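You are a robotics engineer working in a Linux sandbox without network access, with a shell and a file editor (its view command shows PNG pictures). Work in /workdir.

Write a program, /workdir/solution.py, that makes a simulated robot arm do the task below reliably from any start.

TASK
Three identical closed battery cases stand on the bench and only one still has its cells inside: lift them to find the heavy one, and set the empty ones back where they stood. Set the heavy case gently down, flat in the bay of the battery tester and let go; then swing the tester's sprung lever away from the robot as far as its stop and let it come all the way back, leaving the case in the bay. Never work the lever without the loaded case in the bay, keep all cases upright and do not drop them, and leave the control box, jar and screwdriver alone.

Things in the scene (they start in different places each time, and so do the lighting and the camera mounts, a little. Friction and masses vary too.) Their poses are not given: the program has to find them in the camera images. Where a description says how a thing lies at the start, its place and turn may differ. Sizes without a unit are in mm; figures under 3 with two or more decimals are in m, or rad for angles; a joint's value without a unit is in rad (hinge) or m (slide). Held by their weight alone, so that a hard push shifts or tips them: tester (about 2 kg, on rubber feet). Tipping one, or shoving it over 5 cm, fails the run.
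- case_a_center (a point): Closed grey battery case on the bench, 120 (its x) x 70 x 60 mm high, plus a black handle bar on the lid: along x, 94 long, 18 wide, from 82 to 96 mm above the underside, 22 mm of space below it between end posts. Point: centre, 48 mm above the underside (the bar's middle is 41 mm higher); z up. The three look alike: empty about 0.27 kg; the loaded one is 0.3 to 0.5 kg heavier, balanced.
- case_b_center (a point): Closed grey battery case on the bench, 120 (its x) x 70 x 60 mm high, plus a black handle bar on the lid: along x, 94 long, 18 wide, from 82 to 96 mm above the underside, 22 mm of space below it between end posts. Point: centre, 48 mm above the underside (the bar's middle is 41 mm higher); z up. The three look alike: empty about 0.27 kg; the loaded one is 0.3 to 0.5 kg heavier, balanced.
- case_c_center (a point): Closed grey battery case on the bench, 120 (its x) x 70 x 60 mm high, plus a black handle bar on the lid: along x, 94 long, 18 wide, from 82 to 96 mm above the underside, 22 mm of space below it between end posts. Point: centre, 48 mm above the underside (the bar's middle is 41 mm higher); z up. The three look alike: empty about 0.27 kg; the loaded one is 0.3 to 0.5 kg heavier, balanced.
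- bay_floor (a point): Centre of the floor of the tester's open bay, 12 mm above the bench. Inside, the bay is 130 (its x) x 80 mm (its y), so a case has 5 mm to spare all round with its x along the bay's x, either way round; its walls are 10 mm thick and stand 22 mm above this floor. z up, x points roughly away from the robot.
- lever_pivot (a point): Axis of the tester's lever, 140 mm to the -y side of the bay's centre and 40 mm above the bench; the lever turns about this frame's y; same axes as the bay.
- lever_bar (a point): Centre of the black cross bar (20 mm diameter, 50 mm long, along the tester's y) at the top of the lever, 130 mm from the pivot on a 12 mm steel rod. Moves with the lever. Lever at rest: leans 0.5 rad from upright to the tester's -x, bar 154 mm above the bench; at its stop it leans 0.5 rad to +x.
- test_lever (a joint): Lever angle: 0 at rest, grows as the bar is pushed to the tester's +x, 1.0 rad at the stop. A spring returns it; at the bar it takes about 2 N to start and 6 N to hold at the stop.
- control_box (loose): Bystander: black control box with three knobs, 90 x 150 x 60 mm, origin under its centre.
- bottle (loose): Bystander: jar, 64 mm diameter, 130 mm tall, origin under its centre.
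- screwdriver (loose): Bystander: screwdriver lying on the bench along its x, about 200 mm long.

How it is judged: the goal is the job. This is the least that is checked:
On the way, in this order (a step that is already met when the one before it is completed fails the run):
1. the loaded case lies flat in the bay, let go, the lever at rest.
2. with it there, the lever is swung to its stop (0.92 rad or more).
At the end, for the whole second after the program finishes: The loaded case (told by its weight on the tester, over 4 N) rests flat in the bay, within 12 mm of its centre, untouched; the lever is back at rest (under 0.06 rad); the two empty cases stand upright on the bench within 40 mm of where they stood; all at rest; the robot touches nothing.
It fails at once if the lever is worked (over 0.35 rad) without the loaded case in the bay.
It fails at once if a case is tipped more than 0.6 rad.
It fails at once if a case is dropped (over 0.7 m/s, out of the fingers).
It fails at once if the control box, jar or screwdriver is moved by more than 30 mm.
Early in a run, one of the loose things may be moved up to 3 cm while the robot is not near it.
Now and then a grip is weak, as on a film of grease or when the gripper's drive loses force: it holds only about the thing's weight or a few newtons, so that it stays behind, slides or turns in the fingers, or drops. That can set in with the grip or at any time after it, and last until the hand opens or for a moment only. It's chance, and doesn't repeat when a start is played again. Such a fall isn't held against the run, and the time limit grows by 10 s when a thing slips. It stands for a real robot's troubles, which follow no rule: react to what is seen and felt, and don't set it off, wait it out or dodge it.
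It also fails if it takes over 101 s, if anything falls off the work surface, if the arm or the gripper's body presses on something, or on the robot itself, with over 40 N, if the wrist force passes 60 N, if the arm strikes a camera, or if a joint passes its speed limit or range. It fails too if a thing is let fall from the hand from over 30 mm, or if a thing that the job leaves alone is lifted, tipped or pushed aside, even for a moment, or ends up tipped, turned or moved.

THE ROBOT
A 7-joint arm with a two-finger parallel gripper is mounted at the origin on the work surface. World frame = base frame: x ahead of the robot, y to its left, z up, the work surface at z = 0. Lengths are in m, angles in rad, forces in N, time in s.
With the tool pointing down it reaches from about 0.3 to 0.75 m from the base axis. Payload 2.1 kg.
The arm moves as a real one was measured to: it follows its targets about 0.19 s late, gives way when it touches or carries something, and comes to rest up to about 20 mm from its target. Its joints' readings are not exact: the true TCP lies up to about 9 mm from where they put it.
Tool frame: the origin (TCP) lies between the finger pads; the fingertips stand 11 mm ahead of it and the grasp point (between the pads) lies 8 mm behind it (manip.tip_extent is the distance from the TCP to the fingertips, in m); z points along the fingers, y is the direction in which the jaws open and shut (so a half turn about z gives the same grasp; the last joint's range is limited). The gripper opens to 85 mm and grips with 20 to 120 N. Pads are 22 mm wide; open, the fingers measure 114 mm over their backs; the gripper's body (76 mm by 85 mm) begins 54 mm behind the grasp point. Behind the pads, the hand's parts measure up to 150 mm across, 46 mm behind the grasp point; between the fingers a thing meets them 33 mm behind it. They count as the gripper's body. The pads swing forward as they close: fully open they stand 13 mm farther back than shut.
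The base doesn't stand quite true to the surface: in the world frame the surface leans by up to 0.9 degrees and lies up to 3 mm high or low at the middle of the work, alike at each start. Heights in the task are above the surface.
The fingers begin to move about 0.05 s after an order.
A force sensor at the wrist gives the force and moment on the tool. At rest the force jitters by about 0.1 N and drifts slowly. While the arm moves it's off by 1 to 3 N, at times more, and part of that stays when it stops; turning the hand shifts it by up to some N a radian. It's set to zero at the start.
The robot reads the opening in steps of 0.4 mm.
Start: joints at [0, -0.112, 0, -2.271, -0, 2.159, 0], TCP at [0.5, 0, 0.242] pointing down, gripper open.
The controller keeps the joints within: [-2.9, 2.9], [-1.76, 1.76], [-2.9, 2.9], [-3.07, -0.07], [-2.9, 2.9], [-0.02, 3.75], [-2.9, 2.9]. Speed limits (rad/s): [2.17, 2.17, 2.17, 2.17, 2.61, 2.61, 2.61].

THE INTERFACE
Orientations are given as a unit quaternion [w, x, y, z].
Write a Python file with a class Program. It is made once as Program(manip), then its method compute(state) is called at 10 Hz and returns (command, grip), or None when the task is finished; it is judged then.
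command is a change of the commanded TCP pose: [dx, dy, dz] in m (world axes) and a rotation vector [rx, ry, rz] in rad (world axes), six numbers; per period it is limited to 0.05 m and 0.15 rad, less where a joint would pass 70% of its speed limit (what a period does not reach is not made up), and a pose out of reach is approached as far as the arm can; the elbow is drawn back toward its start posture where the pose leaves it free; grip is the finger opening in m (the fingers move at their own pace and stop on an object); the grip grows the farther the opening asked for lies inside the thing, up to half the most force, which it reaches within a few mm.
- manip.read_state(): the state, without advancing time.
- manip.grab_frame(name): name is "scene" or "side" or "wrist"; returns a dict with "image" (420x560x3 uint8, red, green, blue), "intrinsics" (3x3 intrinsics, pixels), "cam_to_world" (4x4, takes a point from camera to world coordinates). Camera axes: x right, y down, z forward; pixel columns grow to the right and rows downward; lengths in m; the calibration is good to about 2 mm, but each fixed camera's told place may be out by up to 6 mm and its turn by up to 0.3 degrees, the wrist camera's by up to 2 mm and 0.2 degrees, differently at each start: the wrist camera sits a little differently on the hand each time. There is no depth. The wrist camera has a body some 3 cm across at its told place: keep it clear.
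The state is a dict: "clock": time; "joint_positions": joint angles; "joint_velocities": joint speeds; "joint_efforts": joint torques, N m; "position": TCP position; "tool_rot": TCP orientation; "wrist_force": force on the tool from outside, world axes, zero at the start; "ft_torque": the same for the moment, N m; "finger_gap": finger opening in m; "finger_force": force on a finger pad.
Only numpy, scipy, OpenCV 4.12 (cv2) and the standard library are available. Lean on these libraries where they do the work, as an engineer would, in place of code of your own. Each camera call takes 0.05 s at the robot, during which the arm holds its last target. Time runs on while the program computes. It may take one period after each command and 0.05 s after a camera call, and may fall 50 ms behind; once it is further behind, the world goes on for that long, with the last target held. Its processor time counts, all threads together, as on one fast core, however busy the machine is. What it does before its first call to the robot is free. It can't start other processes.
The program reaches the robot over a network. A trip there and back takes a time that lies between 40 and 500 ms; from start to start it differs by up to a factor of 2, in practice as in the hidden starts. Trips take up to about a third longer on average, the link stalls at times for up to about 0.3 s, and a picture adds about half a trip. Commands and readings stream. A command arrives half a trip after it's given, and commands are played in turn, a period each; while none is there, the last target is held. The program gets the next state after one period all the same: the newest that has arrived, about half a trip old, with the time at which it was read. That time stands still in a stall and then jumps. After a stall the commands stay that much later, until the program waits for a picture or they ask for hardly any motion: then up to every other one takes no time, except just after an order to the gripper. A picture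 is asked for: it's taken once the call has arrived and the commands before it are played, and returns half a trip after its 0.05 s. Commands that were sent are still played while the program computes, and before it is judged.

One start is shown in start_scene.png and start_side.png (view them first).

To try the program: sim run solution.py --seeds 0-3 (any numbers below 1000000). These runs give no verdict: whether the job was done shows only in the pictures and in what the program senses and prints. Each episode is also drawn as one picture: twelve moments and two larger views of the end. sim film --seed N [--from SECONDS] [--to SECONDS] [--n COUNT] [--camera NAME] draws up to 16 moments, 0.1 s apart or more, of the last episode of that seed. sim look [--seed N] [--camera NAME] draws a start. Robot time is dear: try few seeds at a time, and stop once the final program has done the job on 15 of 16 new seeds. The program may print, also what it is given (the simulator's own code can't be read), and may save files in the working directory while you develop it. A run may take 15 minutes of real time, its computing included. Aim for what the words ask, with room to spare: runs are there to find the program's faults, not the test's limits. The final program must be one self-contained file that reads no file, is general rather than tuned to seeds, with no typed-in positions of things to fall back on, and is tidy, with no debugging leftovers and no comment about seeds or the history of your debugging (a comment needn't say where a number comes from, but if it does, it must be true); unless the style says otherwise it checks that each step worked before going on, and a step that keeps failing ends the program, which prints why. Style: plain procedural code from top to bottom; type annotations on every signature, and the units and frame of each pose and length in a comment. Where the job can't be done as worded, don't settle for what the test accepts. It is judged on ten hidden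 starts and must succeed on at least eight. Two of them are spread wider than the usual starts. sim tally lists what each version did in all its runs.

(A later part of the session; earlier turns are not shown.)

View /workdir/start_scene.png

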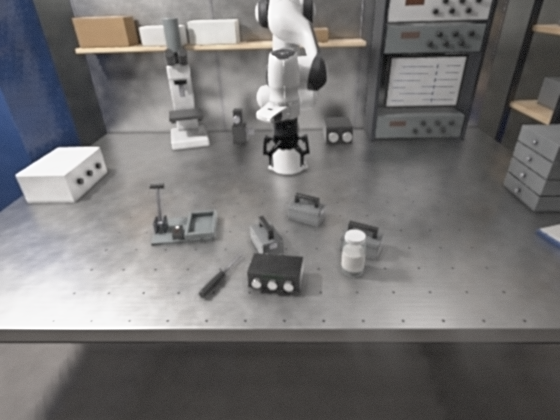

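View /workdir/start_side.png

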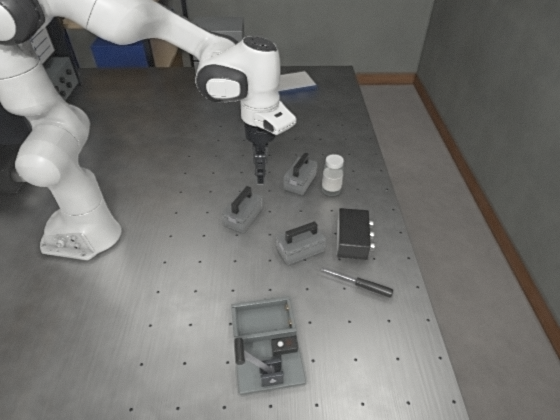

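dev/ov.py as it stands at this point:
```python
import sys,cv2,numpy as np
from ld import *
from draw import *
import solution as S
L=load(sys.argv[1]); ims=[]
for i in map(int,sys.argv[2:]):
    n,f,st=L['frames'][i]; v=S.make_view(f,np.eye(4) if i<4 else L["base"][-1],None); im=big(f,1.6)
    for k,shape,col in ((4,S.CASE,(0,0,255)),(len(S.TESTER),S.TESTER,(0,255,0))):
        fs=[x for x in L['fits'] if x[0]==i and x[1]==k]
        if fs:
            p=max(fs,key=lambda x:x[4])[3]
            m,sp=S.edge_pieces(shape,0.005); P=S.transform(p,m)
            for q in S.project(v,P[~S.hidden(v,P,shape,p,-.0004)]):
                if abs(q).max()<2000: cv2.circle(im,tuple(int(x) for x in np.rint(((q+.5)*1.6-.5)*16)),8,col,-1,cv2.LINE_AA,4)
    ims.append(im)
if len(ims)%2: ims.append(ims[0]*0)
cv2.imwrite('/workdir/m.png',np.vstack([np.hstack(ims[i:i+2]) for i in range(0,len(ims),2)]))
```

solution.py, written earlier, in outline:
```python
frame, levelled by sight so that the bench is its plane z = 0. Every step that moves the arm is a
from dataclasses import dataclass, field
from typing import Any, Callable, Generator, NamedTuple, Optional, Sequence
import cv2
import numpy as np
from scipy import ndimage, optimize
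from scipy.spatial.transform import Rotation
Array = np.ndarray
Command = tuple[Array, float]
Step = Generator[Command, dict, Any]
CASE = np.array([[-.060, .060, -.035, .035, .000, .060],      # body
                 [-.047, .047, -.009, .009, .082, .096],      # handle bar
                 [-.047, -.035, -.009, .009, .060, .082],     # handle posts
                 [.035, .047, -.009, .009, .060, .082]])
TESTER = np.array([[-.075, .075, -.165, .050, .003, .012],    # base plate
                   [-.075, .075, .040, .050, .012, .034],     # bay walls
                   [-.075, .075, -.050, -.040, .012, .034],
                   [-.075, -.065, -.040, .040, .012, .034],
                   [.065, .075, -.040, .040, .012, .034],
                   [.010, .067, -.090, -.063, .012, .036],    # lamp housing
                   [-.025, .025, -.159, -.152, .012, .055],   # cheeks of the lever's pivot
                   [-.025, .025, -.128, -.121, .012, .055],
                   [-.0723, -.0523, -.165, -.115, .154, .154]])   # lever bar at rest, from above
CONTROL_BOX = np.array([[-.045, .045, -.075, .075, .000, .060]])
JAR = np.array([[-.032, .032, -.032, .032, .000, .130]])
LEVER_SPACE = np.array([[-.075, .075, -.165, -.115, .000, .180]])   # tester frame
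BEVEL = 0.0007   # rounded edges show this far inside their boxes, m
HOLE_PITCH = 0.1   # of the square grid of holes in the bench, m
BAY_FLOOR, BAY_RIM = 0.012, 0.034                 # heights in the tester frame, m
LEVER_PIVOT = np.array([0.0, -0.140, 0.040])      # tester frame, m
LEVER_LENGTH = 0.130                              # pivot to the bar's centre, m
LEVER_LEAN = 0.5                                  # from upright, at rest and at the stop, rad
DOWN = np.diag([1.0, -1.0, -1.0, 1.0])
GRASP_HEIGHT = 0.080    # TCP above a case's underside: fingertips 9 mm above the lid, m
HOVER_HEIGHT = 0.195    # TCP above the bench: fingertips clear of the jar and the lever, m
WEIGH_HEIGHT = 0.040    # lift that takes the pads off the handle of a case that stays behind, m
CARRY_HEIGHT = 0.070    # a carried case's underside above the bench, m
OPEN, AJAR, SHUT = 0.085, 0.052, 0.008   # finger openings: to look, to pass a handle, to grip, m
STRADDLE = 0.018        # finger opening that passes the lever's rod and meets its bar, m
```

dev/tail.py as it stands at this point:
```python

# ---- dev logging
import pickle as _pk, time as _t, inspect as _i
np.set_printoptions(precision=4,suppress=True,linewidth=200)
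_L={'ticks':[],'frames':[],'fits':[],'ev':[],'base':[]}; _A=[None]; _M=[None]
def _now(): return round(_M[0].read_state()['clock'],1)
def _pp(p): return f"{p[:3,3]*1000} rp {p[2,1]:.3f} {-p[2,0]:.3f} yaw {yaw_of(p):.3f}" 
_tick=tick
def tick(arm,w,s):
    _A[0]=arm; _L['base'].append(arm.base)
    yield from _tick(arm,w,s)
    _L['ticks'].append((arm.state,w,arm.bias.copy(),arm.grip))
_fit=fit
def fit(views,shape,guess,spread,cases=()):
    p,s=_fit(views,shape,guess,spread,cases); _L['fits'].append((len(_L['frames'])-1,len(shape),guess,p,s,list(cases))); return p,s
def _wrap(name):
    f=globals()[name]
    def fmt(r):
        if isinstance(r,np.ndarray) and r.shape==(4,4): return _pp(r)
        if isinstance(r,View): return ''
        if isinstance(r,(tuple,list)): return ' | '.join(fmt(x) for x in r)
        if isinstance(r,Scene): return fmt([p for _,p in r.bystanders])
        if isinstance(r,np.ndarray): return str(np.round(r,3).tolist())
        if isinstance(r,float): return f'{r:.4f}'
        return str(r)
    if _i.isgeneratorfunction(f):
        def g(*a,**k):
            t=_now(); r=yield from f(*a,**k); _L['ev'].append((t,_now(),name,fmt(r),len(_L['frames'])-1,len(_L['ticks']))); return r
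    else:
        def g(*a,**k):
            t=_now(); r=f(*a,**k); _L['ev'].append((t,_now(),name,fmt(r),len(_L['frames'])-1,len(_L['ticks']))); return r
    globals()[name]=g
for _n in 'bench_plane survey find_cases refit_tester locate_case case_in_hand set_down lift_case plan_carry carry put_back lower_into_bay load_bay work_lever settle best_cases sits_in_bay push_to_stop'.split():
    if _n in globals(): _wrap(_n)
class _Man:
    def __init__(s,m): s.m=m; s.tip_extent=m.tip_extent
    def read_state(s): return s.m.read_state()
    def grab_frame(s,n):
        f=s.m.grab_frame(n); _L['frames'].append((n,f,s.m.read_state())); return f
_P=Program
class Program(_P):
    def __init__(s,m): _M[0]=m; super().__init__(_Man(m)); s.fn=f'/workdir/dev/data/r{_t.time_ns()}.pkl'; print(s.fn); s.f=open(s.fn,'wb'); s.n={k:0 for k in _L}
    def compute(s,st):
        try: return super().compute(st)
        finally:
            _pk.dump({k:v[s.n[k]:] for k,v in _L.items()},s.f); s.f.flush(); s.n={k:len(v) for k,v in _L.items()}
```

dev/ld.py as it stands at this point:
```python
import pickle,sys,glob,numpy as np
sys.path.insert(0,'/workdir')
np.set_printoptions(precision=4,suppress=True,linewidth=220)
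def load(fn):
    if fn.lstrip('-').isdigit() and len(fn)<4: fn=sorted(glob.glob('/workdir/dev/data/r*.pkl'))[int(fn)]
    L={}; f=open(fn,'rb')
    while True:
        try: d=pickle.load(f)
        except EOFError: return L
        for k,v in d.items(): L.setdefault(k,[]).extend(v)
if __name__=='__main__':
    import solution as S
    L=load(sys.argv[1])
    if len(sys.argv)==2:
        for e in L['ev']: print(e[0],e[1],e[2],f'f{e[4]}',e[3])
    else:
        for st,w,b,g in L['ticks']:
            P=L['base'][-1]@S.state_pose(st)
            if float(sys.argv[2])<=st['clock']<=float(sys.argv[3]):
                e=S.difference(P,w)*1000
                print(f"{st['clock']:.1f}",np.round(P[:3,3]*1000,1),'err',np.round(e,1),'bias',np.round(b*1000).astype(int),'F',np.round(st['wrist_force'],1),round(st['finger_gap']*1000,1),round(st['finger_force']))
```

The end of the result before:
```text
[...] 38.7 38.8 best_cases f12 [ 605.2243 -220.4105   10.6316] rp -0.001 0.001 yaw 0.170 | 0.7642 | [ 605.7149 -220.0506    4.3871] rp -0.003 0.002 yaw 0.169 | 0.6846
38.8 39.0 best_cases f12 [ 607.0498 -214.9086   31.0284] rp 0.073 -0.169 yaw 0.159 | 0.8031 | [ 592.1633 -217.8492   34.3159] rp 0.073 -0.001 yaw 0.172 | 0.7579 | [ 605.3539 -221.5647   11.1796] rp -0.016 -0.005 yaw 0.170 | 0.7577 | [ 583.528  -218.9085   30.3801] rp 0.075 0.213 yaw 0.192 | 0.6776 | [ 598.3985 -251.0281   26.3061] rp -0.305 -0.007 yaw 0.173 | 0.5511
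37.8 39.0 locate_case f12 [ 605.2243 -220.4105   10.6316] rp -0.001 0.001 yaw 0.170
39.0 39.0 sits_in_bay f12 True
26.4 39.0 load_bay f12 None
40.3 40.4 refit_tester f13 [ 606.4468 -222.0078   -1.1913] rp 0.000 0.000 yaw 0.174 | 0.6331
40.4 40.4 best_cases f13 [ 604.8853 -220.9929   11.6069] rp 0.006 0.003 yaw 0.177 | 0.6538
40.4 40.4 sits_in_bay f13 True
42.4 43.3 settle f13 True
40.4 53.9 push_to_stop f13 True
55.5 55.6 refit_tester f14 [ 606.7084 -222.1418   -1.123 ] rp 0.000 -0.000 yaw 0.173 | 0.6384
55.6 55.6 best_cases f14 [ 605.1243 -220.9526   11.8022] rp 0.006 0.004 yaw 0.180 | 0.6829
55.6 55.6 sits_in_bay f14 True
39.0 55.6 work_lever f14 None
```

```bash
cd /workdir; python3 dev/ov.py -1 4 6 10 11 12 14; python3 dev/ld.py -1 9 12.2;echo; python3 dev/ld.py -1 29 37; echo; python3 dev/ld.py -1 45.5 50.5 | awk 'NR%2'
```

View /workdir/m.png

```text
9.0 [432.2  44.1 191.2] err [  4.6  -2.   23.8  -3.1  11.  -10.4] bias [0 0 0 0 0 0] F [-0.9 -0.3  0.4] 64.5 0
9.1 [429.8  44.4 186.4] err [  3.7  -3.   32.5  -2.9  11.1 -13.8] bias [0 0 0 0 0 0] F [-1.2 -0.1  1. ] 52.4 0
9.2 [427.1  45.7 176.3] err [  2.1  -2.7  32.7  -1.8   9.1 -14. ] bias [0 0 0 0 0 0] F [-0.4  0.2  0.9] 52.0 0
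9.3 [424.6  47.4 163.6] err [  0.1  -1.4  24.2   0.2   8.9 -11.3] bias [0 0 0 0 0 0] F [-1.4  0.1  0.4] 52.0 0
9.4 [422.2  48.9 150.5] err [-2.2  0.  12.5  1.4 11.1 -6.4] bias [ 0  0  0  0 -1  0] F [-1.4  0.4 -0.5] 52.0 0
9.5 [420.5  49.5 140.1] err [-4.   0.7  5.9  1.2 15.1 -1.2] bias [ 1  0  0  0 -3  0] F [-1.6  0.3 -0.9] 52.0 0
9.6 [420.2  49.4 134.7] err [-4.3  0.5  6.2  0.2 17.3  2.1] bias [ 2 -1  0  0 -5  0] F [-1.4  0.3 -0.2] 52.0 0
9.7 [421.3  48.1 131.8] err [-3.2 -0.7 10.4 -2.2 15.1  5.3] bias [ 2 -1  0 -1 -7  0] F [-0.9 -0.1  0.1] 52.0 0
9.8 [422.4  46.9 129.3] err [-2.  -1.9 15.8 -3.6 10.6  6.5] bias [ 3 -1  0  0 -9 -1] F [-0.9  0.1  0.7] 52.0 0
9.9 [423.1  46.4 125.5] err [-1.4 -2.4 20.1 -4.3  6.3  6.8] bias [  3   0   0   0 -11  -2] F [-1.3  0.1  0.4] 52.0 0
10.0 [423.3  46.3 118.7] err [-1.1 -2.5 21.2 -4.6  2.6  6.8] bias [  3   0   0   1 -12  -3] F [-1.   0.   0.4] 52.0 0
10.1 [423.3  46.5 110.9] err [-1.2 -2.3 20.5 -4.5  0.7  6.4] bias [  3   0   0   1 -12  -3] F [-0.8  0.1  0.6] 52.0 0
10.2 [423.2  46.9 102.5] err [-1.2 -2.  17.9 -4.   0.1  5.7] bias [  3   1   0   2 -12  -4] F [-1.  -0.   0.3] 52.0 0
10.3 [423.2  47.2  95.1] err [-1.2 -1.6 14.3 -3.3  0.2  5. ] bias [  4   1   0   3 -12  -5] F [-0.7 -0.4  0.1] 52.0 0
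10.4 [423.3  47.7  87.3] err [-1.2 -1.1  7.9 -2.2  1.   4.1] bias [  4   1   0   3 -12  -6] F [-1.1  0.1  0.2] 52.0 0
10.5 [423.2  48.1  81.9] err [-1.3 -0.7  2.5 -1.1  2.   3.4] bias [  4   1   0   3 -12  -6] F [-0.8 -0.4 -0.3] 52.0 0
10.6 [423.   48.6  77.5] err [-1.5 -0.3 -1.9  0.2  3.1  2.7] bias [  4   2   1   4 -12  -7] F [-0.6 -0.1 -0.7] 52.0 0
10.7 [422.8  48.9  76.1] err [-1.7 -0.  -3.3  0.6  3.8  2.1] bias [  4   2   1   4 -13  -7] F [-1.1 -0.1 -0.5] 52.0 0
10.8 [422.9  49.2  76.1] err [-1.6  0.3 -3.3  0.7  3.2  1.5] bias [  5   2   2   3 -13  -7] F [-1.1  0.2  0.2] 52.0 0
10.9 [423.2  49.5  76.3] err [-1.3  0.6 -3.1  0.8  2.4  1.1] bias [  5   2   2   3 -14  -8] F [-1.1  0.   0. ] 52.0 0
11.0 [424.3  49.8  76.9] err [-0.2  0.9 -2.5  1.1  0.5  0.9] bias [  5   1   3   3 -14  -8] F [-1.2  0.1  0. ] 52.0 0
11.1 [425.9  50.   77.8] err [ 1.4  1.1 -1.6  1.4 -2.2  0.6] bias [  5   1   3   3 -14  -8] F [-1.   0.2 -0.2] 52.0 0
11.2 [427.1  49.9  78.5] err [ 2.6  1.  -0.9  1.7 -4.2  0.1] bias [  5   1   3   3 -14  -8] F [-1.2  0.   0. ] 52.0 0
11.3 [427.5  49.6  78.7] err [ 3.   0.7 -0.7  1.7 -4.9 -0.7] bias [  4   1   3   3 -13  -8] F [-1.   0.2  0.2] 52.0 0
11.4 [427.5  49.1  78.7] err [ 3.1  0.2 -0.7  1.7 -4.9 -1.8] bias [  4   1   3   2 -13  -8] F [-1.   0.1 -0.2] 52.0 0
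11.5 [427.6  48.8  78.7] err [ 3.1 -0.1 -0.7  1.7 -4.9 -2.6] bias [  4   1   3   2 -12  -8] F [-1.1 -0.  -0.1] 52.0 0
11.6 [427.6  48.6  78.7] err [ 3.1 -0.3 -0.7  1.7 -4.8 -3. ] bias [  3   1   4   2 -11  -7] F [-1.1 -0.  -0.1] 52.0 0
11.7 [427.1  48.6  78.5] err [ 2.6 -0.2 -0.9  1.5 -3.6 -2.8] bias [  3   1   4   2 -11  -7] F [-1.1 -0.2  0.1] 52.0 0
11.8 [426.2  48.9  78.1] err [ 1.8  0.  -1.3  1.3 -1.8 -2. ] bias [  3   1   4   2 -11  -7] F [-1.1 -0.   0. ] 52.0 0
11.9 [425.5  49.4  77.7] err [ 1.1  0.5 -1.7  1.2 -0.5 -0.6] bias [  3   1   4   2 -11  -7] F [-1.  -0.   0.1] 52.0 0
12.0 [425.2  49.9  77.6] err [ 0.7  1.  -1.8  1.2  0.1  0.6] bias [  3   1   4   2 -11  -7] F [-0.9 -0.1 -0. ] 52.0 0
12.1 [425.1  50.   77.6] err [ 0.6  1.1 -1.8  1.2  0.2  1. ] bias [  3   1   4   2 -11  -7] F [-1. -0. -0.] 46.1 0

29.0 [593.9 -98.3 152.6] err [  -9.3   48.8    2.3    5.6  -11.7 -231.7] bias [  0   2  14   8 -14   1] F [ 0.6  0.4 -5. ] 16.8 59
29.1 [ 594.6 -116.1  152. ] err [  -9.7   46.2    1.7    3.9  -13.7 -220. ] bias [  0   2  14   7 -12   1] F [ 0.4 -0.2 -6.2] 16.8 59
29.2 [ 593.5 -132.8  150.2] err [ -11.8   43.4   -0.     3.1   -6.8 -206. ] bias [  0   2  14   7 -10   2] F [-0.7  0.1 -6.2] 16.8 59
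29.3 [ 592.6 -147.3  148.6] err [ -13.6   41.2   -1.6    2.9   -0.  -195. ] bias [ 0  2 14  6 -9  2] F [-0.7 -0.7 -6.3] 16.8 59
29.4 [ 592.9 -163.4  147.5] err [ -14.    35.6   -2.8    2.4    4.  -169.6] bias [ 0  2 14  6 -9  4] F [-0.1  0.8 -6.2] 16.8 59
29.5 [ 593.8 -176.9  147.1] err [ -13.7   30.8   -3.2    2.     5.9 -146.7] bias [  0   2  14   6 -10   5] F [-0.1  0.1 -6.8] 16.8 59
29.6 [ 595.  -188.3  147. ] err [ -12.9   25.8   -3.2    1.9    6.7 -119.9] bias [  0   2  15   5 -11   6] F [ 1.  -0.1 -6. ] 16.8 59
29.7 [ 596.1 -197.7  147.2] err [-12.1  20.4  -3.    1.9   6.8 -90.7] bias [  0   2  15   5 -12   7] F [ 0.8  0.  -6.3] 16.8 59
29.8 [ 597.1 -205.3  147.4] err [-11.2  14.1  -2.8   1.9   6.5 -59.3] bias [  0   2  15   5 -13   8] F [ 0.  -0.3 -6.2] 16.8 59
29.9 [ 597.8 -210.6  147.6] err [-10.5   8.8  -2.6   2.    5.9 -33.8] bias [  1   1  16   4 -13   9] F [ 0.7 -0.1 -5.7] 16.8 59
30.0 [ 598.6 -214.3  147.9] err [ -9.7   5.1  -2.4   2.3   5.1 -15.2] bias [  3   1  16   4 -14  10] F [ 0.5 -0.1 -6.1] 16.8 59
30.1 [ 599.5 -215.4  148.2] err [-8.8  4.  -2.1  2.7  4.3 -6.8] bias [  4   0  16   4 -15  12] F [-0.1  0.1 -5.9] 16.8 59
30.2 [ 600.7 -215.1  148.6] err [-7.6  4.3 -1.7  3.1  3.5 -2.5] bias [  5   0  17   3 -15  13] F [-0.1  0.3 -6.1] 16.8 59
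30.3 [ 602.5 -214.4  149.1] err [-5.8  5.  -1.2  3.4  2.4  0.7] bias [  6  -1  17   3 -16  13] F [ 0.3  0.5 -5.8] 16.8 59
30.4 [ 604.  -214.3  149.5] err [-4.3  5.2 -0.8  3.4  1.5  2.6] bias [  7  -2  17   2 -16  13] F [ 0.5  0.7 -6. ] 16.8 59
30.5 [ 605.1 -214.6  149.7] err [-3.2  4.8 -0.5  3.3  0.8  3.5] bias [  8  -2  17   2 -17  12] F [ 0.6  0.5 -6.2] 16.8 59
30.6 [ 606.  -215.6  149.9] err [-2.3  3.8 -0.4  3.1  0.3  3.5] bias [  8  -3  17   2 -17  12] F [ 0.4  0.3 -5.9] 16.8 59
31.0 [ 607.4 -220.2  149.9] err [-0.9 -0.8  0.4  2.5 -0.3  0.2] bias [  8  -3  17   1 -17  12] F [ 0.1  0.2 -6.1] 16.8 59
31.1 [ 607.4 -220.1  149.8] err [-1.  -1.1  2.3  2.5 -0.2  0.5] bias [  8  -3  17   1 -17  12] F [ 0.2  0.2 -6. ] 16.8 59
31.2 [ 607.7 -220.   149.9] err [-0.9 -1.3  5.4  2.5 -0.2  1.1] bias [  8  -3  17   0 -17  12] F [ 0.3  0.1 -5.6] 16.8 59
31.3 [ 607.9 -219.4  149.5] err [-0.8 -1.2  8.7  2.9  0.3  2.4] bias [  9  -3  17   0 -16  12] F [ 0.1  0.2 -5.5] 16.8 59
31.4 [ 607.8 -217.9  147.5] err [-1.  -0.2 10.8  4.6  3.2  4.7] bias [  9  -3  17   0 -16  11] F [ 0.1  0.1 -4.8] 16.8 59
31.5 [ 607.7 -216.7  143.8] err [-1.2  0.4 11.4  6.2  6.4  6.7] bias [  9  -3  17  -1 -17  11] F [ 0.2  0.6 -5.9] 16.8 59
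31.6 [ 608.1 -216.   139.2] err [-1.   0.5 10.9  6.8  7.9  8.2] bias [  9  -3  17  -2 -18  10] F [ 0.3  0.2 -6.1] 16.8 59
31.7 [ 608.7 -215.9  134.4] err [-0.5  0.2  9.8  6.8  8.3  9.1] bias [  9  -4  17  -3 -19   9] F [-0.1  0.  -5.4] 16.8 59
31.8 [ 609.4 -216.1  129.8] err [-0.  -0.4  8.2  6.3  8.   9.4] bias [  9  -4  17  -4 -20   8] F [ 0.   0.3 -5.5] 16.8 59
31.9 [ 610.  -216.4  125.7] err [ 0.5 -0.9  6.1  5.7  7.2  9.6] bias [  9  -4  17  -5 -21   7] F [ 0.4  0.1 -6.3] 16.8 59
32.0 [ 610.6 -216.6  122.2] err [ 1.1 -1.3  3.4  5.   6.1  9.7] bias [  9  -4  17  -5 -22   6] F [ 0.2  0.1 -6.2] 16.8 59
32.1 [ 611.2 -216.9  119.5] err [ 1.7 -1.6  0.6  4.4  5.   9.6] bias [  9  -4  18  -6 -22   4] F [ 0.3 -0.  -6.2] 16.8 59
32.2 [ 611.6 -217.1  117.8] err [ 2.1 -1.8 -1.1  3.8  3.9  9.1] bias [  8  -4  18  -7 -23   3] F [-0.   0.  -6.3] 16.8 59
32.3 [ 612.4 -217.3  117.7] err [ 2.9 -2.  -1.1  2.8  1.2  8.3] bias [  8  -3  18  -7 -24   2] F [-0.3  0.2 -5.4] 16.8 59
32.4 [ 614.  -218.   118.4] err [ 4.5 -2.6 -0.5  0.5 -4.9  7.4] bias [  8  -3  18  -8 -24   1] F [ 0.2  0.6 -6. ] 16.8 59
32.5 [ 615.2 -218.4  119.1] err [ 5.7 -3.1  0.2 -1.1 -9.3  6.5] bias [  7  -3  18  -8 -23   0] F [ 0.3  0.2 -5.8] 16.8 59
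32.6 [ 615.7 -218.6  119.9] err [  6.2  -3.2   1.   -1.8 -11.3   5.8] bias [  6  -2  18  -8 -22  -1] F [-0.   0.2 -6. ] 16.8 59
32.7 [ 615.9 -218.6  120.7] err [  6.4  -3.3   1.8  -2.2 -12.5   5. ] bias [  5  -2  18  -7 -20  -2] F [ 0.1  0.2 -5.6] 16.8 59
32.8 [ 616.  -218.7  121. ] err [  6.5  -3.4   2.2  -2.3 -13.    4.4] bias [  4  -1  18  -7 -18  -3] F [ 0.2  0.2 -5.7] 16.8 59
32.9 [ 616.  -218.7  121. ] err [  6.6  -3.4   2.2  -2.4 -13.1   3.9] bias [  4  -1  18  -7 -17  -3] F [ 0.2  0.2 -5.7] 16.8 59
33.0 [ 616.  -218.7  121. ] err [  6.5  -3.4   2.2  -2.3 -13.    3.6] bias [  3  -1  17  -6 -15  -4] F [ 0.1  0.1 -5.6] 16.8 59
33.1 [ 615.7 -218.6  120.7] err [  6.2  -3.3   1.9  -2.1 -12.4   3.3] bias [  2   0  17  -6 -13  -4] F [-0.   0.2 -5.8] 16.8 59
33.2 [ 615.1 -218.3  120.1] err [  5.6  -3.    1.2  -1.6 -11.    3.2] bias [  1   0  17  -6 -11  -5] F [ 0.1  0.2 -5.5] 16.8 59
33.3 [ 614. -218.  119.] err [ 4.5 -2.7  0.2 -0.8 -8.7  3. ] bias [  0   1  17  -6 -10  -5] F [ 0.3  0.1 -5.4] 16.8 59
33.4 [ 612.9 -217.6  118. ] err [ 3.4 -2.3 -0.8  0.  -6.4  2.7] bias [ 0  1 17 -6 -9 -6] F [ 0.1  0.4 -5.8] 16.8 59
33.5 [ 611.9 -217.3  117.1] err [ 2.4 -1.9 -1.8  0.8 -4.3  2.1] bias [-1  1 17 -6 -8 -6] F [-0.1  0.5 -5.8] 16.8 59
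33.6 [ 611.  -216.9  116.4] err [ 1.5 -1.6 -2.5  1.4 -2.6  1.6] bias [-1  2 17 -6 -7 -6] F [ 0.2  0.3 -5.7] 16.8 59
33.7 [ 610.2 -216.4  115.9] err [ 0.7 -1.1 -2.9  2.1 -0.9  1.1] bias [-1  2 17 -6 -7 -6] F [ 0.4  0.3 -5.7] 16.8 59
33.8 [ 609.3 -215.9  115.8] err [-0.2 -0.6 -3.1  3.   1.4  0.8] bias [-2  2 18 -6 -7 -7] F [ 0.5  0.3 -5.9] 16.8 59
33.9 [ 608.3 -215.4  115.9] err [-1.2 -0.  -1.   3.9  4.3  0.5] bias [-2  2 18 -7 -7 -7] F [ 0.1  0.2 -5.9] 16.8 59
34.0 [ 607.5 -214.9  116.1] err [-2.   0.4  1.2  4.5  6.4  0.3] bias [-1  2 18 -7 -8 -7] F [ 0.2 -0.  -5.7] 16.8 59
34.1 [ 606.6 -214.6  115.2] err [-2.9  0.7  2.4  4.8  8.5  0. ] bias [-1  2 18 -8 -8 -7] F [ 0.7 -0.2 -5.8] 16.8 59
34.2 [ 604.6 -214.1  113.5] err [-4.9  1.2  2.6  5.3 12.8 -0.4] bias [ -1   2  18  -8 -10  -7] F [-0.2  0.  -5.9] 16.8 59
34.3 [ 603.2 -213.7  111.9] err [-6.2  1.6  3.   5.4 14.9 -0.6] bias [  0   2  18  -9 -11  -7] F [ 0.1 -0.1 -5.7] 16.8 59
34.4 [ 602.6 -213.6  110.7] err [-6.9  1.7  3.8  4.8 14.4 -0.8] bias [  1   2  18 -10 -13  -7] F [ 0.3  0.  -6. ] 16.8 59
34.5 [ 602.7 -213.5  109.9] err [-6.8  1.8  5.1  3.8 12.5 -0.7] bias [  2   1  18 -10 -15  -7] F [-0.1  0.4 -4.1] 16.8 59
34.6 [ 603.2 -213.5  109.9] err [-6.3  1.8  7.1  2.6 10.6 -0.7] bias [  3   1  18 -11 -17  -6] F [-0.2  0.2 -3.7] 16.8 59
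34.7 [ 604.3 -213.7  110. ] err [-5.1  1.6  9.1  1.2  6.5 -0.5] bias [  3   1  18 -11 -17  -6] F [-0.3  0.  -3.8] 16.8 59
34.8 [ 606.  -213.9  109.5] err [-3.5  1.4 10.7 -0.6  1.1  0.1] bias [  3   1  18 -11 -17  -6] F [ 0.2  0.  -5.3] 16.8 59
34.9 [ 606.9 -213.7  107.1] err [-2.6  1.6 10.3 -1.2 -1.3  0.8] bias [  3   1  18 -11 -17  -6] F [ 0.5 -0.1 -5.6] 16.8 59
35.0 [ 606.7 -213.3  103.4] err [-2.8  2.   8.6 -0.4  0.7  1.3] bias [  4   1  18 -11 -17  -7] F [-0.1 -0.3 -5.8] 16.8 59
35.1 [ 606.8 -213.3  100.1] err [-2.7  2.   7.3 -0.4  0.9  1.4] bias [  4   0  18 -11 -17  -7] F [ 0.3  0.4 -5.9] 16.8 59
35.2 [ 607.7 -213.6   98.4] err [-1.8  1.7  7.5 -1.5 -1.9  1.4] bias [  4   0  18 -11 -17  -7] F [-0.2  0.1 -5.9] 16.8 59
35.3 [ 608.6 -214.    97.8] err [-0.9  1.3  9.  -2.8 -5.3  1.4] bias [  5   0  18 -10 -17  -7] F [ 0.5  0.1 -6. ] 16.8 59
35.4 [ 609.4 -214.2   97.5] err [-0.1  1.1 10.7 -3.8 -8.   1.4] bias [  5   0  18 -10 -16  -7] F [ 0.2  0.5 -5.5] 16.8 59
35.5 [ 609.7 -214.4   96.5] err [ 0.2  1.  11.6 -4.2 -8.9  1.4] bias [  5   0  18 -10 -15  -7] F [ 0.4  0.2 -5.4] 16.8 59
35.6 [ 609.7 -214.4   94.9] err [ 0.2  0.9 12.1 -4.2 -8.7  1.4] bias [  5  -1  18  -9 -14  -8] F [ 0.3  0.1 -5.5] 16.8 59
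35.7 [ 609.4 -214.3   92.5] err [-0.   1.  11.7 -3.9 -7.6  1.4] bias [  5  -1  18  -8 -13  -8] F [ 0.1  0.1 -5.6] 16.8 59
35.8 [ 609.2 -214.2   90.2] err [-0.3  1.1 11.4 -3.5 -6.3  1.4] bias [  5  -1  18  -8 -13  -8] F [ 0.3  0.5 -5.7] 16.8 59
35.9 [ 609.2 -214.4   88.9] err [-0.3  0.9 12.  -3.6 -6.3  1.3] bias [  5  -1  18  -8 -13  -8] F [-0.3  0.1 -2.8] 16.8 59
36.0 [ 609.2 -214.4   88.9] err [-0.2  0.9 14.  -3.6 -6.3  1.3] bias [  5  -1  18  -8 -13  -8] F [-0.3  0.2 -2.2] 16.8 60
36.1 [ 609.2 -214.4   88.8] err [-0.3  1.  16.  -3.6 -6.2  1.3] bias [  5  -1  18  -8 -13  -8] F [-0.2 -0.2 -0.8] 16.8 60
36.2 [ 609.2 -214.4   88.8] err [-0.3  1.  15.9 -3.5 -6.1  1.3] bias [  5  -1  18  -8 -13  -8] F [-0.4 -0.4  0.3] 16.8 60
36.3 [ 609.2 -214.4   88.7] err [-0.3  0.9 15.8 -3.6 -6.2  1.2] bias [  5  -1  18  -8 -13  -8] F [-0.6 -0.6  1.5] 16.8 60
36.4 [ 609.2 -214.4   88.7] err [-0.3  0.9 15.8 -3.6 -6.2  1.2] bias [  5  -1  18  -8 -13  -8] F [-0.5 -0.4  1.6] 16.8 60
36.5 [ 609.2 -214.4   88.7] err [-0.3  0.9 15.8 -3.6 -6.2  1.2] bias [  5  -1  18  -8 -13  -8] F [-0.5 -0.4  1.3] 16.8 60
36.6 [ 609.2 -214.4   88.7] err [-0.3  0.9 15.8 -3.6 -6.2  1.2] bias [  5  -1  18  -8 -13  -8] F [-0.7 -0.5  1.5] 16.8 60
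36.7 [ 609.3 -214.4   88.4] err [-0.1  0.9 15.5 -3.7 -6.6  1.3] bias [  5  -1  18  -8 -13  -8] F [-0.1  0.1  0.3] 22.7 0
36.8 [ 609.9 -214.6   87.4] err [ 0.4  0.7 14.6 -4.5 -8.6  1.3] bias [  5  -1  18  -8 -13  -8] F [ 0.   0.1 -0. ] 39.1 0
36.9 [ 610.  -214.7   86.9] err [ 0.5  0.6 14.  -4.6 -8.9  1.3] bias [  5  -1  18  -8 -13  -8] F [-0.1 -0.1  0.2] 51.2 0

45.5 [ 606.6 -361.   173.5] err [-32.8  -2.6  10.1  -0.2  11.4   2. ] bias [  1  -7   7 -19  -7  -9] F [-5.2  1.8  4.2] 18.0 3
45.7 [ 619.9 -358.7  173.9] err [-29.   -2.   13.2  -0.7   9.8   1.2] bias [  1  -8   7 -19  -7 -10] F [-4.4  2.   5.2] 18.0 3
45.9 [ 632.6 -356.5  172.9] err [-22.6  -0.9  14.5  -0.9   7.8   0.9] bias [  1  -8   7 -18  -7 -10] F [-4.3  2.8  6.3] 18.0 3
46.1 [ 641.8 -355.2  171. ] err [-15.7  -0.   13.5  -1.4   6.4   1. ] bias [  1  -8   7 -18  -7 -10] F [-3.4  3.4  6.6] 18.0 3
46.3 [ 647.  -355.   169.2] err [-10.5   0.2  11.7  -1.8   5.8   0.9] bias [  1  -8   7 -18  -7 -10] F [-4.   3.1  5.9] 18.0 3
46.5 [ 648.5 -355.7  167.7] err [-9.  -0.5 10.1 -1.9  5.7  0.3] bias [  1  -8   7 -18  -7 -10] F [-3.8  1.9  5.6] 18.0 2
46.7 [ 648.8 -356.2  166.9] err [-8.7 -1.   9.3 -2.8  6.4  0.2] bias [  1  -8   7 -18  -7 -10] F [-3.8  1.3  5. ] 18.0 2
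46.9 [ 648.8 -356.5  166.4] err [-11.1  -1.7   9.9  -3.6   7.2   0.2] bias [  1  -8   7 -18  -7 -10] F [-3.9  1.1  4.8] 18.0 2
47.1 [ 649.4 -356.9  165.4] err [-12.7  -2.5   9.9  -3.9   7.2  -0.1] bias [  1  -8   7 -18  -7 -10] F [-4.   1.3  4.5] 18.0 2
47.3 [ 650.7 -357.7  163.3] err [-13.8  -3.8   8.8  -4.2   8.1  -0.7] bias [  1  -8   7 -18  -7 -10] F [-4.2  0.9  4.1] 18.0 2
47.5 [ 652.1 -358.5  161.3] err [-14.7  -4.9   8.   -3.7   9.4  -1.2] bias [  1  -8   7 -18  -7 -10] F [-4.  1.  4.] 18.0 2
47.7 [ 654.2 -358.4  160.2] err [-14.9  -5.3   8.1  -3.5   9.8  -1.3] bias [  1  -8   7 -18  -7 -10] F [-4.   1.1  4. ] 18.0 2
47.9 [ 656.7 -358.   159.4] err [-14.7  -5.2   8.5  -3.7   9.5  -1.3] bias [  1  -8   7 -18  -7 -10] F [-4.2  1.   4.1] 18.0 2
48.1 [ 659.  -357.5  158.6] err [-14.6  -5.2   9.   -3.8   9.2  -1.3] bias [  1  -8   7 -18  -7 -10] F [-4.1  0.8  4.2] 18.0 2
48.3 [ 661.3 -357.3  157.5] err [-14.5  -5.3   9.1  -3.9   9.1  -1.4] bias [  1  -8   7 -18  -7 -10] F [-4.3  0.9  4.2] 18.0 2
48.5 [ 663.7 -357.1  156.1] err [-14.3  -5.5   9.1  -4.    9.1  -1.5] bias [  1  -8   7 -18  -7 -10] F [-4.   0.9  4.4] 18.0 2
48.7 [ 665.9 -356.9  154.8] err [-14.2  -5.6   9.2  -4.    9.   -1.5] bias [  1  -8   7 -18  -7 -10] F [-4.3  0.6  4.2] 18.0 2
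48.9 [ 668.1 -356.6  153.5] err [-14.1  -5.8   9.4  -4.1   8.9  -1.6] bias [  1  -8   7 -18  -7 -10] F [-3.9  0.5  4.4] 18.0 2
49.1 [ 670.3 -356.4  152.1] err [-14.   -5.9   9.5  -4.1   8.9  -1.6] bias [  1  -8   7 -18  -7 -10] F [-3.9  0.4  4.3] 18.0 2
49.3 [ 672.  -356.2  150.9] err [-14.5  -6.1   9.8  -4.2  10.5  -1.6] bias [  1  -8   7 -18  -7 -10] F [-5.3  0.6  5.3] 18.0 3
49.5 [ 672.1 -356.2  150.9] err [-16.4  -6.5  11.4  -2.8  14.5  -1.9] bias [  1  -8   7 -18  -7 -10] F [-6.1  0.5  5.8] 18.0 3
49.7 [ 672.2 -356.2  150.8] err [-17.2  -6.7  12.1  -2.1  18.9  -2.1] bias [  1  -8   7 -18  -7 -10] F [-7.2  0.6  6.9] 18.0 4
49.9 [ 672.3 -356.2  150.8] err [-17.1  -6.7  12.1  -1.6  22.5  -2.2] bias [  1  -8   7 -18  -7 -10] F [-7.8  0.7  7.4] 18.0 4
50.1 [ 672.3 -356.3  150.8] err [-16.6  -6.6  11.7  -1.2  23.4  -2.3] bias [  1  -8   7 -18  -7 -10] F [-8.   0.5  7.2] 18.0 4
50.3 [ 672.3 -356.3  150.8] err [-12.7  -5.9   8.7  -1.2  23.6  -2.3] bias [  1  -8   7 -18  -7 -10] F [-7.8  0.9  7.3] 18.0 4
```

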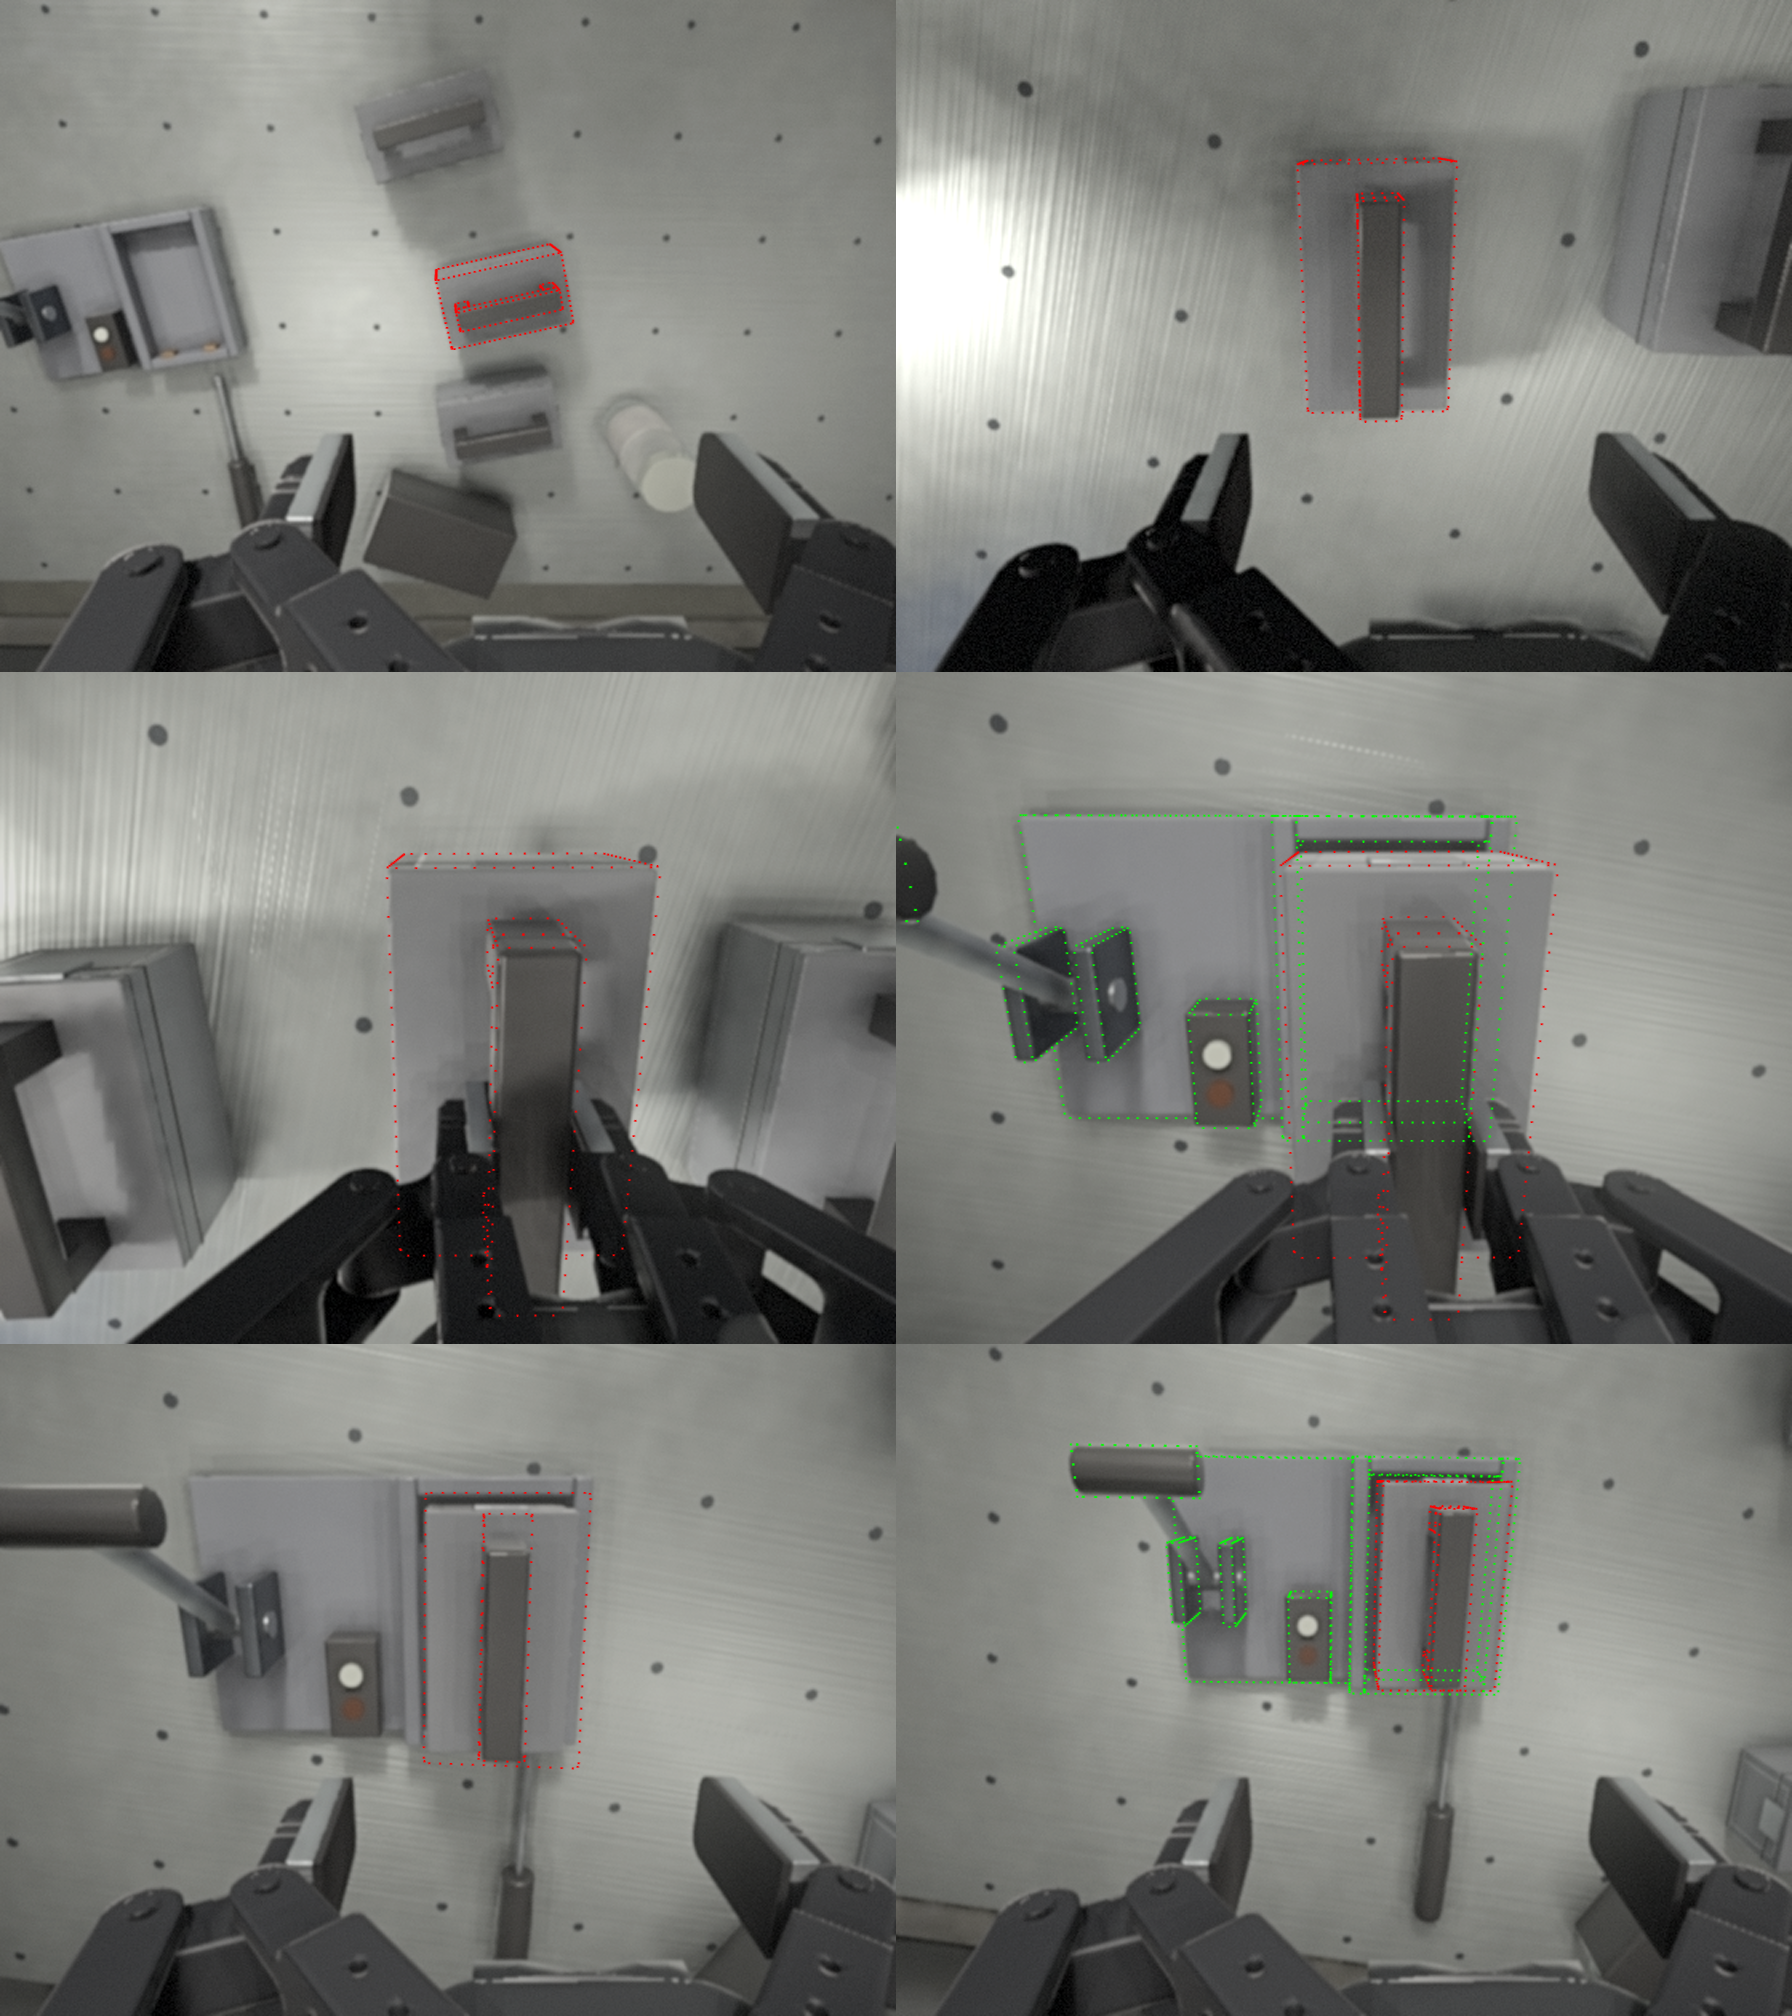

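```bash
cd /workdir/dev; sed -i "s/arm.bias.copy(),arm.grip))/arm.bias.copy(),arm.grip,arm.sent))/" tail.py; sed -i "s/for st,w,b,g in/for st,w,b,g,*_ in/" ld.py; cat > model.py <<'E'
from ld import *
import solution as S, pickle,glob
from scipy.optimize import least_squares
DH=[(0,.333,0),(0,0,-1),(0,.316,1),(.0825,0,1),(-.0825,.384,-1),(0,0,1),(.088,0,1)]
A=[S.shifted(np.eye(4),[a,0,0,al*np.pi/2,0,0])@S.make_pose([0,0,d]) for a,d,al in DH]
def kin(q,off=.2694):
    T=np.eye(4);Z=[];O=[]
    for a,t in zip(A,q):
        c,s=np.cos(t),np.sin(t); T=T@a@np.array([[c,-s,0,0],[s,c,0,0],[0,0,1,0],[0,0,0,1]]); Z.append(T[:3,2]);O.append(T[:3,3])
    T=T.copy(); T[:3,3]+=T[:3,2]*off; Z=np.array(Z)
    return T,np.vstack([np.cross(Z,T[:3,3]-np.array(O)).T,Z.T])
Q0=np.array([0,-.112,0,-2.271,0,2.159,0])
def ik(q,T,q3=None):
    for i in range(3):
        P,J=kin(q); Ji=np.linalg.pinv(J); q=q+Ji@S.difference(T,P)
        if i==0: q=q+(np.eye(7)-Ji@J)@(Q0-q)*.1
    return q
KQ=np.array([40,30,50,25,35,25,10.]);KX=np.array([750]*3+[15.]*3);DQ=np.array([4,6,5,5,3,2,1.]);DX=np.array([37]*3+[2.]*3)
def gains(q,off=.107):
    _,J=kin(q,off); return np.diag(KQ)+J.T@(KX[:,None]*J),np.diag(DQ)+J.T@(DX[:,None]*J)
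def series(L):
    B=L['base']; tk=L['ticks']; st=[t[0] for t in tk]
    if len(tk[0])>4: sent=[t[4] for t in tk]
    else: sent=[np.linalg.inv(B[i])@S.shifted(t[1],t[2]) for i,t in enumerate(tk)]
    P0=S.state_pose(L['frames'][0][2]); d=S.difference(kin(Q0)[0],P0)
    return st,[S.shifted(s,d) for s in sent]
if __name__=='__main__':
    print(kin(Q0)[0])
    st,sent=series(load('1'))
    q=Q0;QC=[]
    for T in sent: q=ik(q,T);QC.append(q)
    QC=np.array(QC);Q=np.array([s['joint_positions'] for s in st]);V=np.array([s['joint_velocities'] for s in st]);t=np.array([s['clock'] for s in st])
    print((QC-Q)[::60])
    for off in (.107,.2694):
      for k in (0,.5,1,1.5,2):
        R=[];ok=[]
        for i in range(4,len(st)-1):
            K,D=gains(Q[i],off);_,J=kin(Q[i]); k0=int(k); qc=QC[i-k0]*(1-(k-k0))+QC[i-k0-1]*(k-k0)
            R.append(K@(qc-Q[i])-D@V[i]+J.T@np.r_[st[i]['wrist_force'],0,0,0]); ok.append(t[i+1]-t[i-4]<.56 and np.abs(V[i]-V[i-1]).max()<.06)
        R=np.array(R);ok=np.array(ok);v=V[4:-1];o=[]
        for j in range(7):
            m=ok&(abs(v[:,j])>.008); a=np.c_[np.sign(v[m,j]),v[m,j],np.ones(m.sum())]; x=np.linalg.lstsq(a,R[m,j],rcond=None)[0]; o.append([*x,(a@x-R[m,j]).std()])
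        print(off,k);print(np.round(np.array(o).T,2))
E
python3 model.py
```

```text
[[ 1.     -0.     -0.      0.4999]
 [-0.     -1.     -0.     -0.    ]
 [-0.      0.     -1.      0.2424]
 [ 0.      0.      0.      1.    ]]
[[ 0.0014 -0.0082  0.0017  0.0084  0.0002 -0.0124  0.003 ]
 [ 0.0237  0.0275 -0.0263 -0.0183 -0.024   0.0686 -0.0189]
 [-0.0264  0.0045  0.0249 -0.0074 -0.0032  0.0332 -0.0143]
 [-0.0591  0.0094  0.0593 -0.0068 -0.0576  0.031   0.0556]
 [-0.0943  0.0077  0.0917 -0.0083 -0.0341  0.0314  0.0086]
 [-0.2024  0.0204  0.1977 -0.0057 -0.093   0.0334  0.0913]
 [-0.3142 -0.0106  0.2031  0.046   0.0475 -0.045  -0.0747]
 [ 0.0136  0.0024 -0.0167  0.0389 -0.0023 -0.0071  0.0162]
 [ 0.0546 -0.0329 -0.0613  0.0196  0.0065 -0.0665  0.0065]
 [ 0.1471  0.0535 -0.1468  0.114   0.0724 -0.0744 -0.0339]
 [ 0.0772 -0.0352 -0.0924 -0.0602  0.0477  0.0536 -0.0098]]
0.107 0
[[ -4.08   2.89  -5.78   2.44   1.01   0.48   0.45]
 [105.88  10.33 103.96  17.7   -8.38  -2.21   1.58]
 [ -1.01  -3.15   0.05   1.78  -0.23   0.38   0.07]
 [  4.85   4.14   5.18   2.85   1.36   0.52   0.44]]
0.107 0.5
[[-3.81  2.65 -5.41  2.2   0.98  0.49  0.48]
 [90.63  8.33 79.79 14.16 -8.59 -1.97  1.21]
 [-1.   -3.17  0.28  1.84 -0.22  0.36  0.03]
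 [ 4.56  3.39  5.12  2.35  1.32  0.45  0.35]]
0.107 1
[[-3.54  2.41 -5.04  1.97  0.95  0.5   0.51]
 [75.39  6.33 55.62 10.62 -8.79 -1.73  0.83]
 [-1.   -3.18  0.52  1.89 -0.21  0.34 -0.02]
 [ 4.32  2.7   5.13  1.89  1.29  0.39  0.29]]
0.107 1.5
[[-3.21  2.23 -4.6   1.71  0.9   0.51  0.53]
 [57.8   2.72 28.71  6.5  -8.78 -1.44  0.33]
 [-1.05 -3.19  0.73  1.96 -0.2   0.31 -0.05]
 [ 4.23  2.02  5.11  1.44  1.25  0.33  0.26]]
0.107 2
[[-2.88  2.05 -4.17  1.46  0.86  0.52  0.56]
 [40.21 -0.88  1.81  2.38 -8.77 -1.14 -0.18]
 [-1.09 -3.21  0.94  2.04 -0.19  0.29 -0.09]
 [ 4.18  1.59  5.17  1.15  1.22  0.28  0.27]]
0.2694 0
[[ -4.6    2.3   -4.98   2.6    1.77   0.03   0.45]
 [106.26   5.43  99.39  23.63 -43.78  -3.52   1.58]
 [ -1.34  -3.59  -0.12   3.    -0.39   1.36   0.07]
 [  4.99   4.76   5.18   2.73   1.97   1.72   0.44]]
0.2694 0.5
[[ -4.31   2.08  -4.62   2.35   1.61   0.1    0.48]
 [ 90.62   4.28  74.88  19.1  -36.72  -2.97   1.21]
 [ -1.31  -3.6    0.12   3.02  -0.34   1.28   0.03]
 [  4.67   3.94   5.15   2.24   1.78   1.5    0.35]]
0.2694 1
[[ -4.02   1.85  -4.27   2.11   1.45   0.17   0.51]
 [ 74.99   3.12  50.38  14.57 -29.66  -2.42   0.83]
 [ -1.28  -3.61   0.37   3.03  -0.3    1.21  -0.02]
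 [  4.4    3.17   5.19   1.81   1.6    1.29   0.29]]
0.2694 1.5
[[ -3.67   1.69  -3.85   1.84   1.27   0.23   0.53]
 [ 56.92   0.46  23.01   9.31 -21.24  -1.73   0.33]
 [ -1.31  -3.62   0.59   3.07  -0.25   1.13  -0.05]
 [  4.26   2.37   5.2    1.47   1.42   1.07   0.26]]
0.2694 2
[[ -3.32   1.52  -3.43   1.58   1.08   0.3    0.56]
 [ 38.85  -2.2   -4.36   4.05 -12.81  -1.04  -0.18]
 [ -1.35  -3.64   0.82   3.11  -0.21   1.05  -0.09]
 [  4.19   1.79   5.3    1.34   1.28   0.89   0.27]]
```

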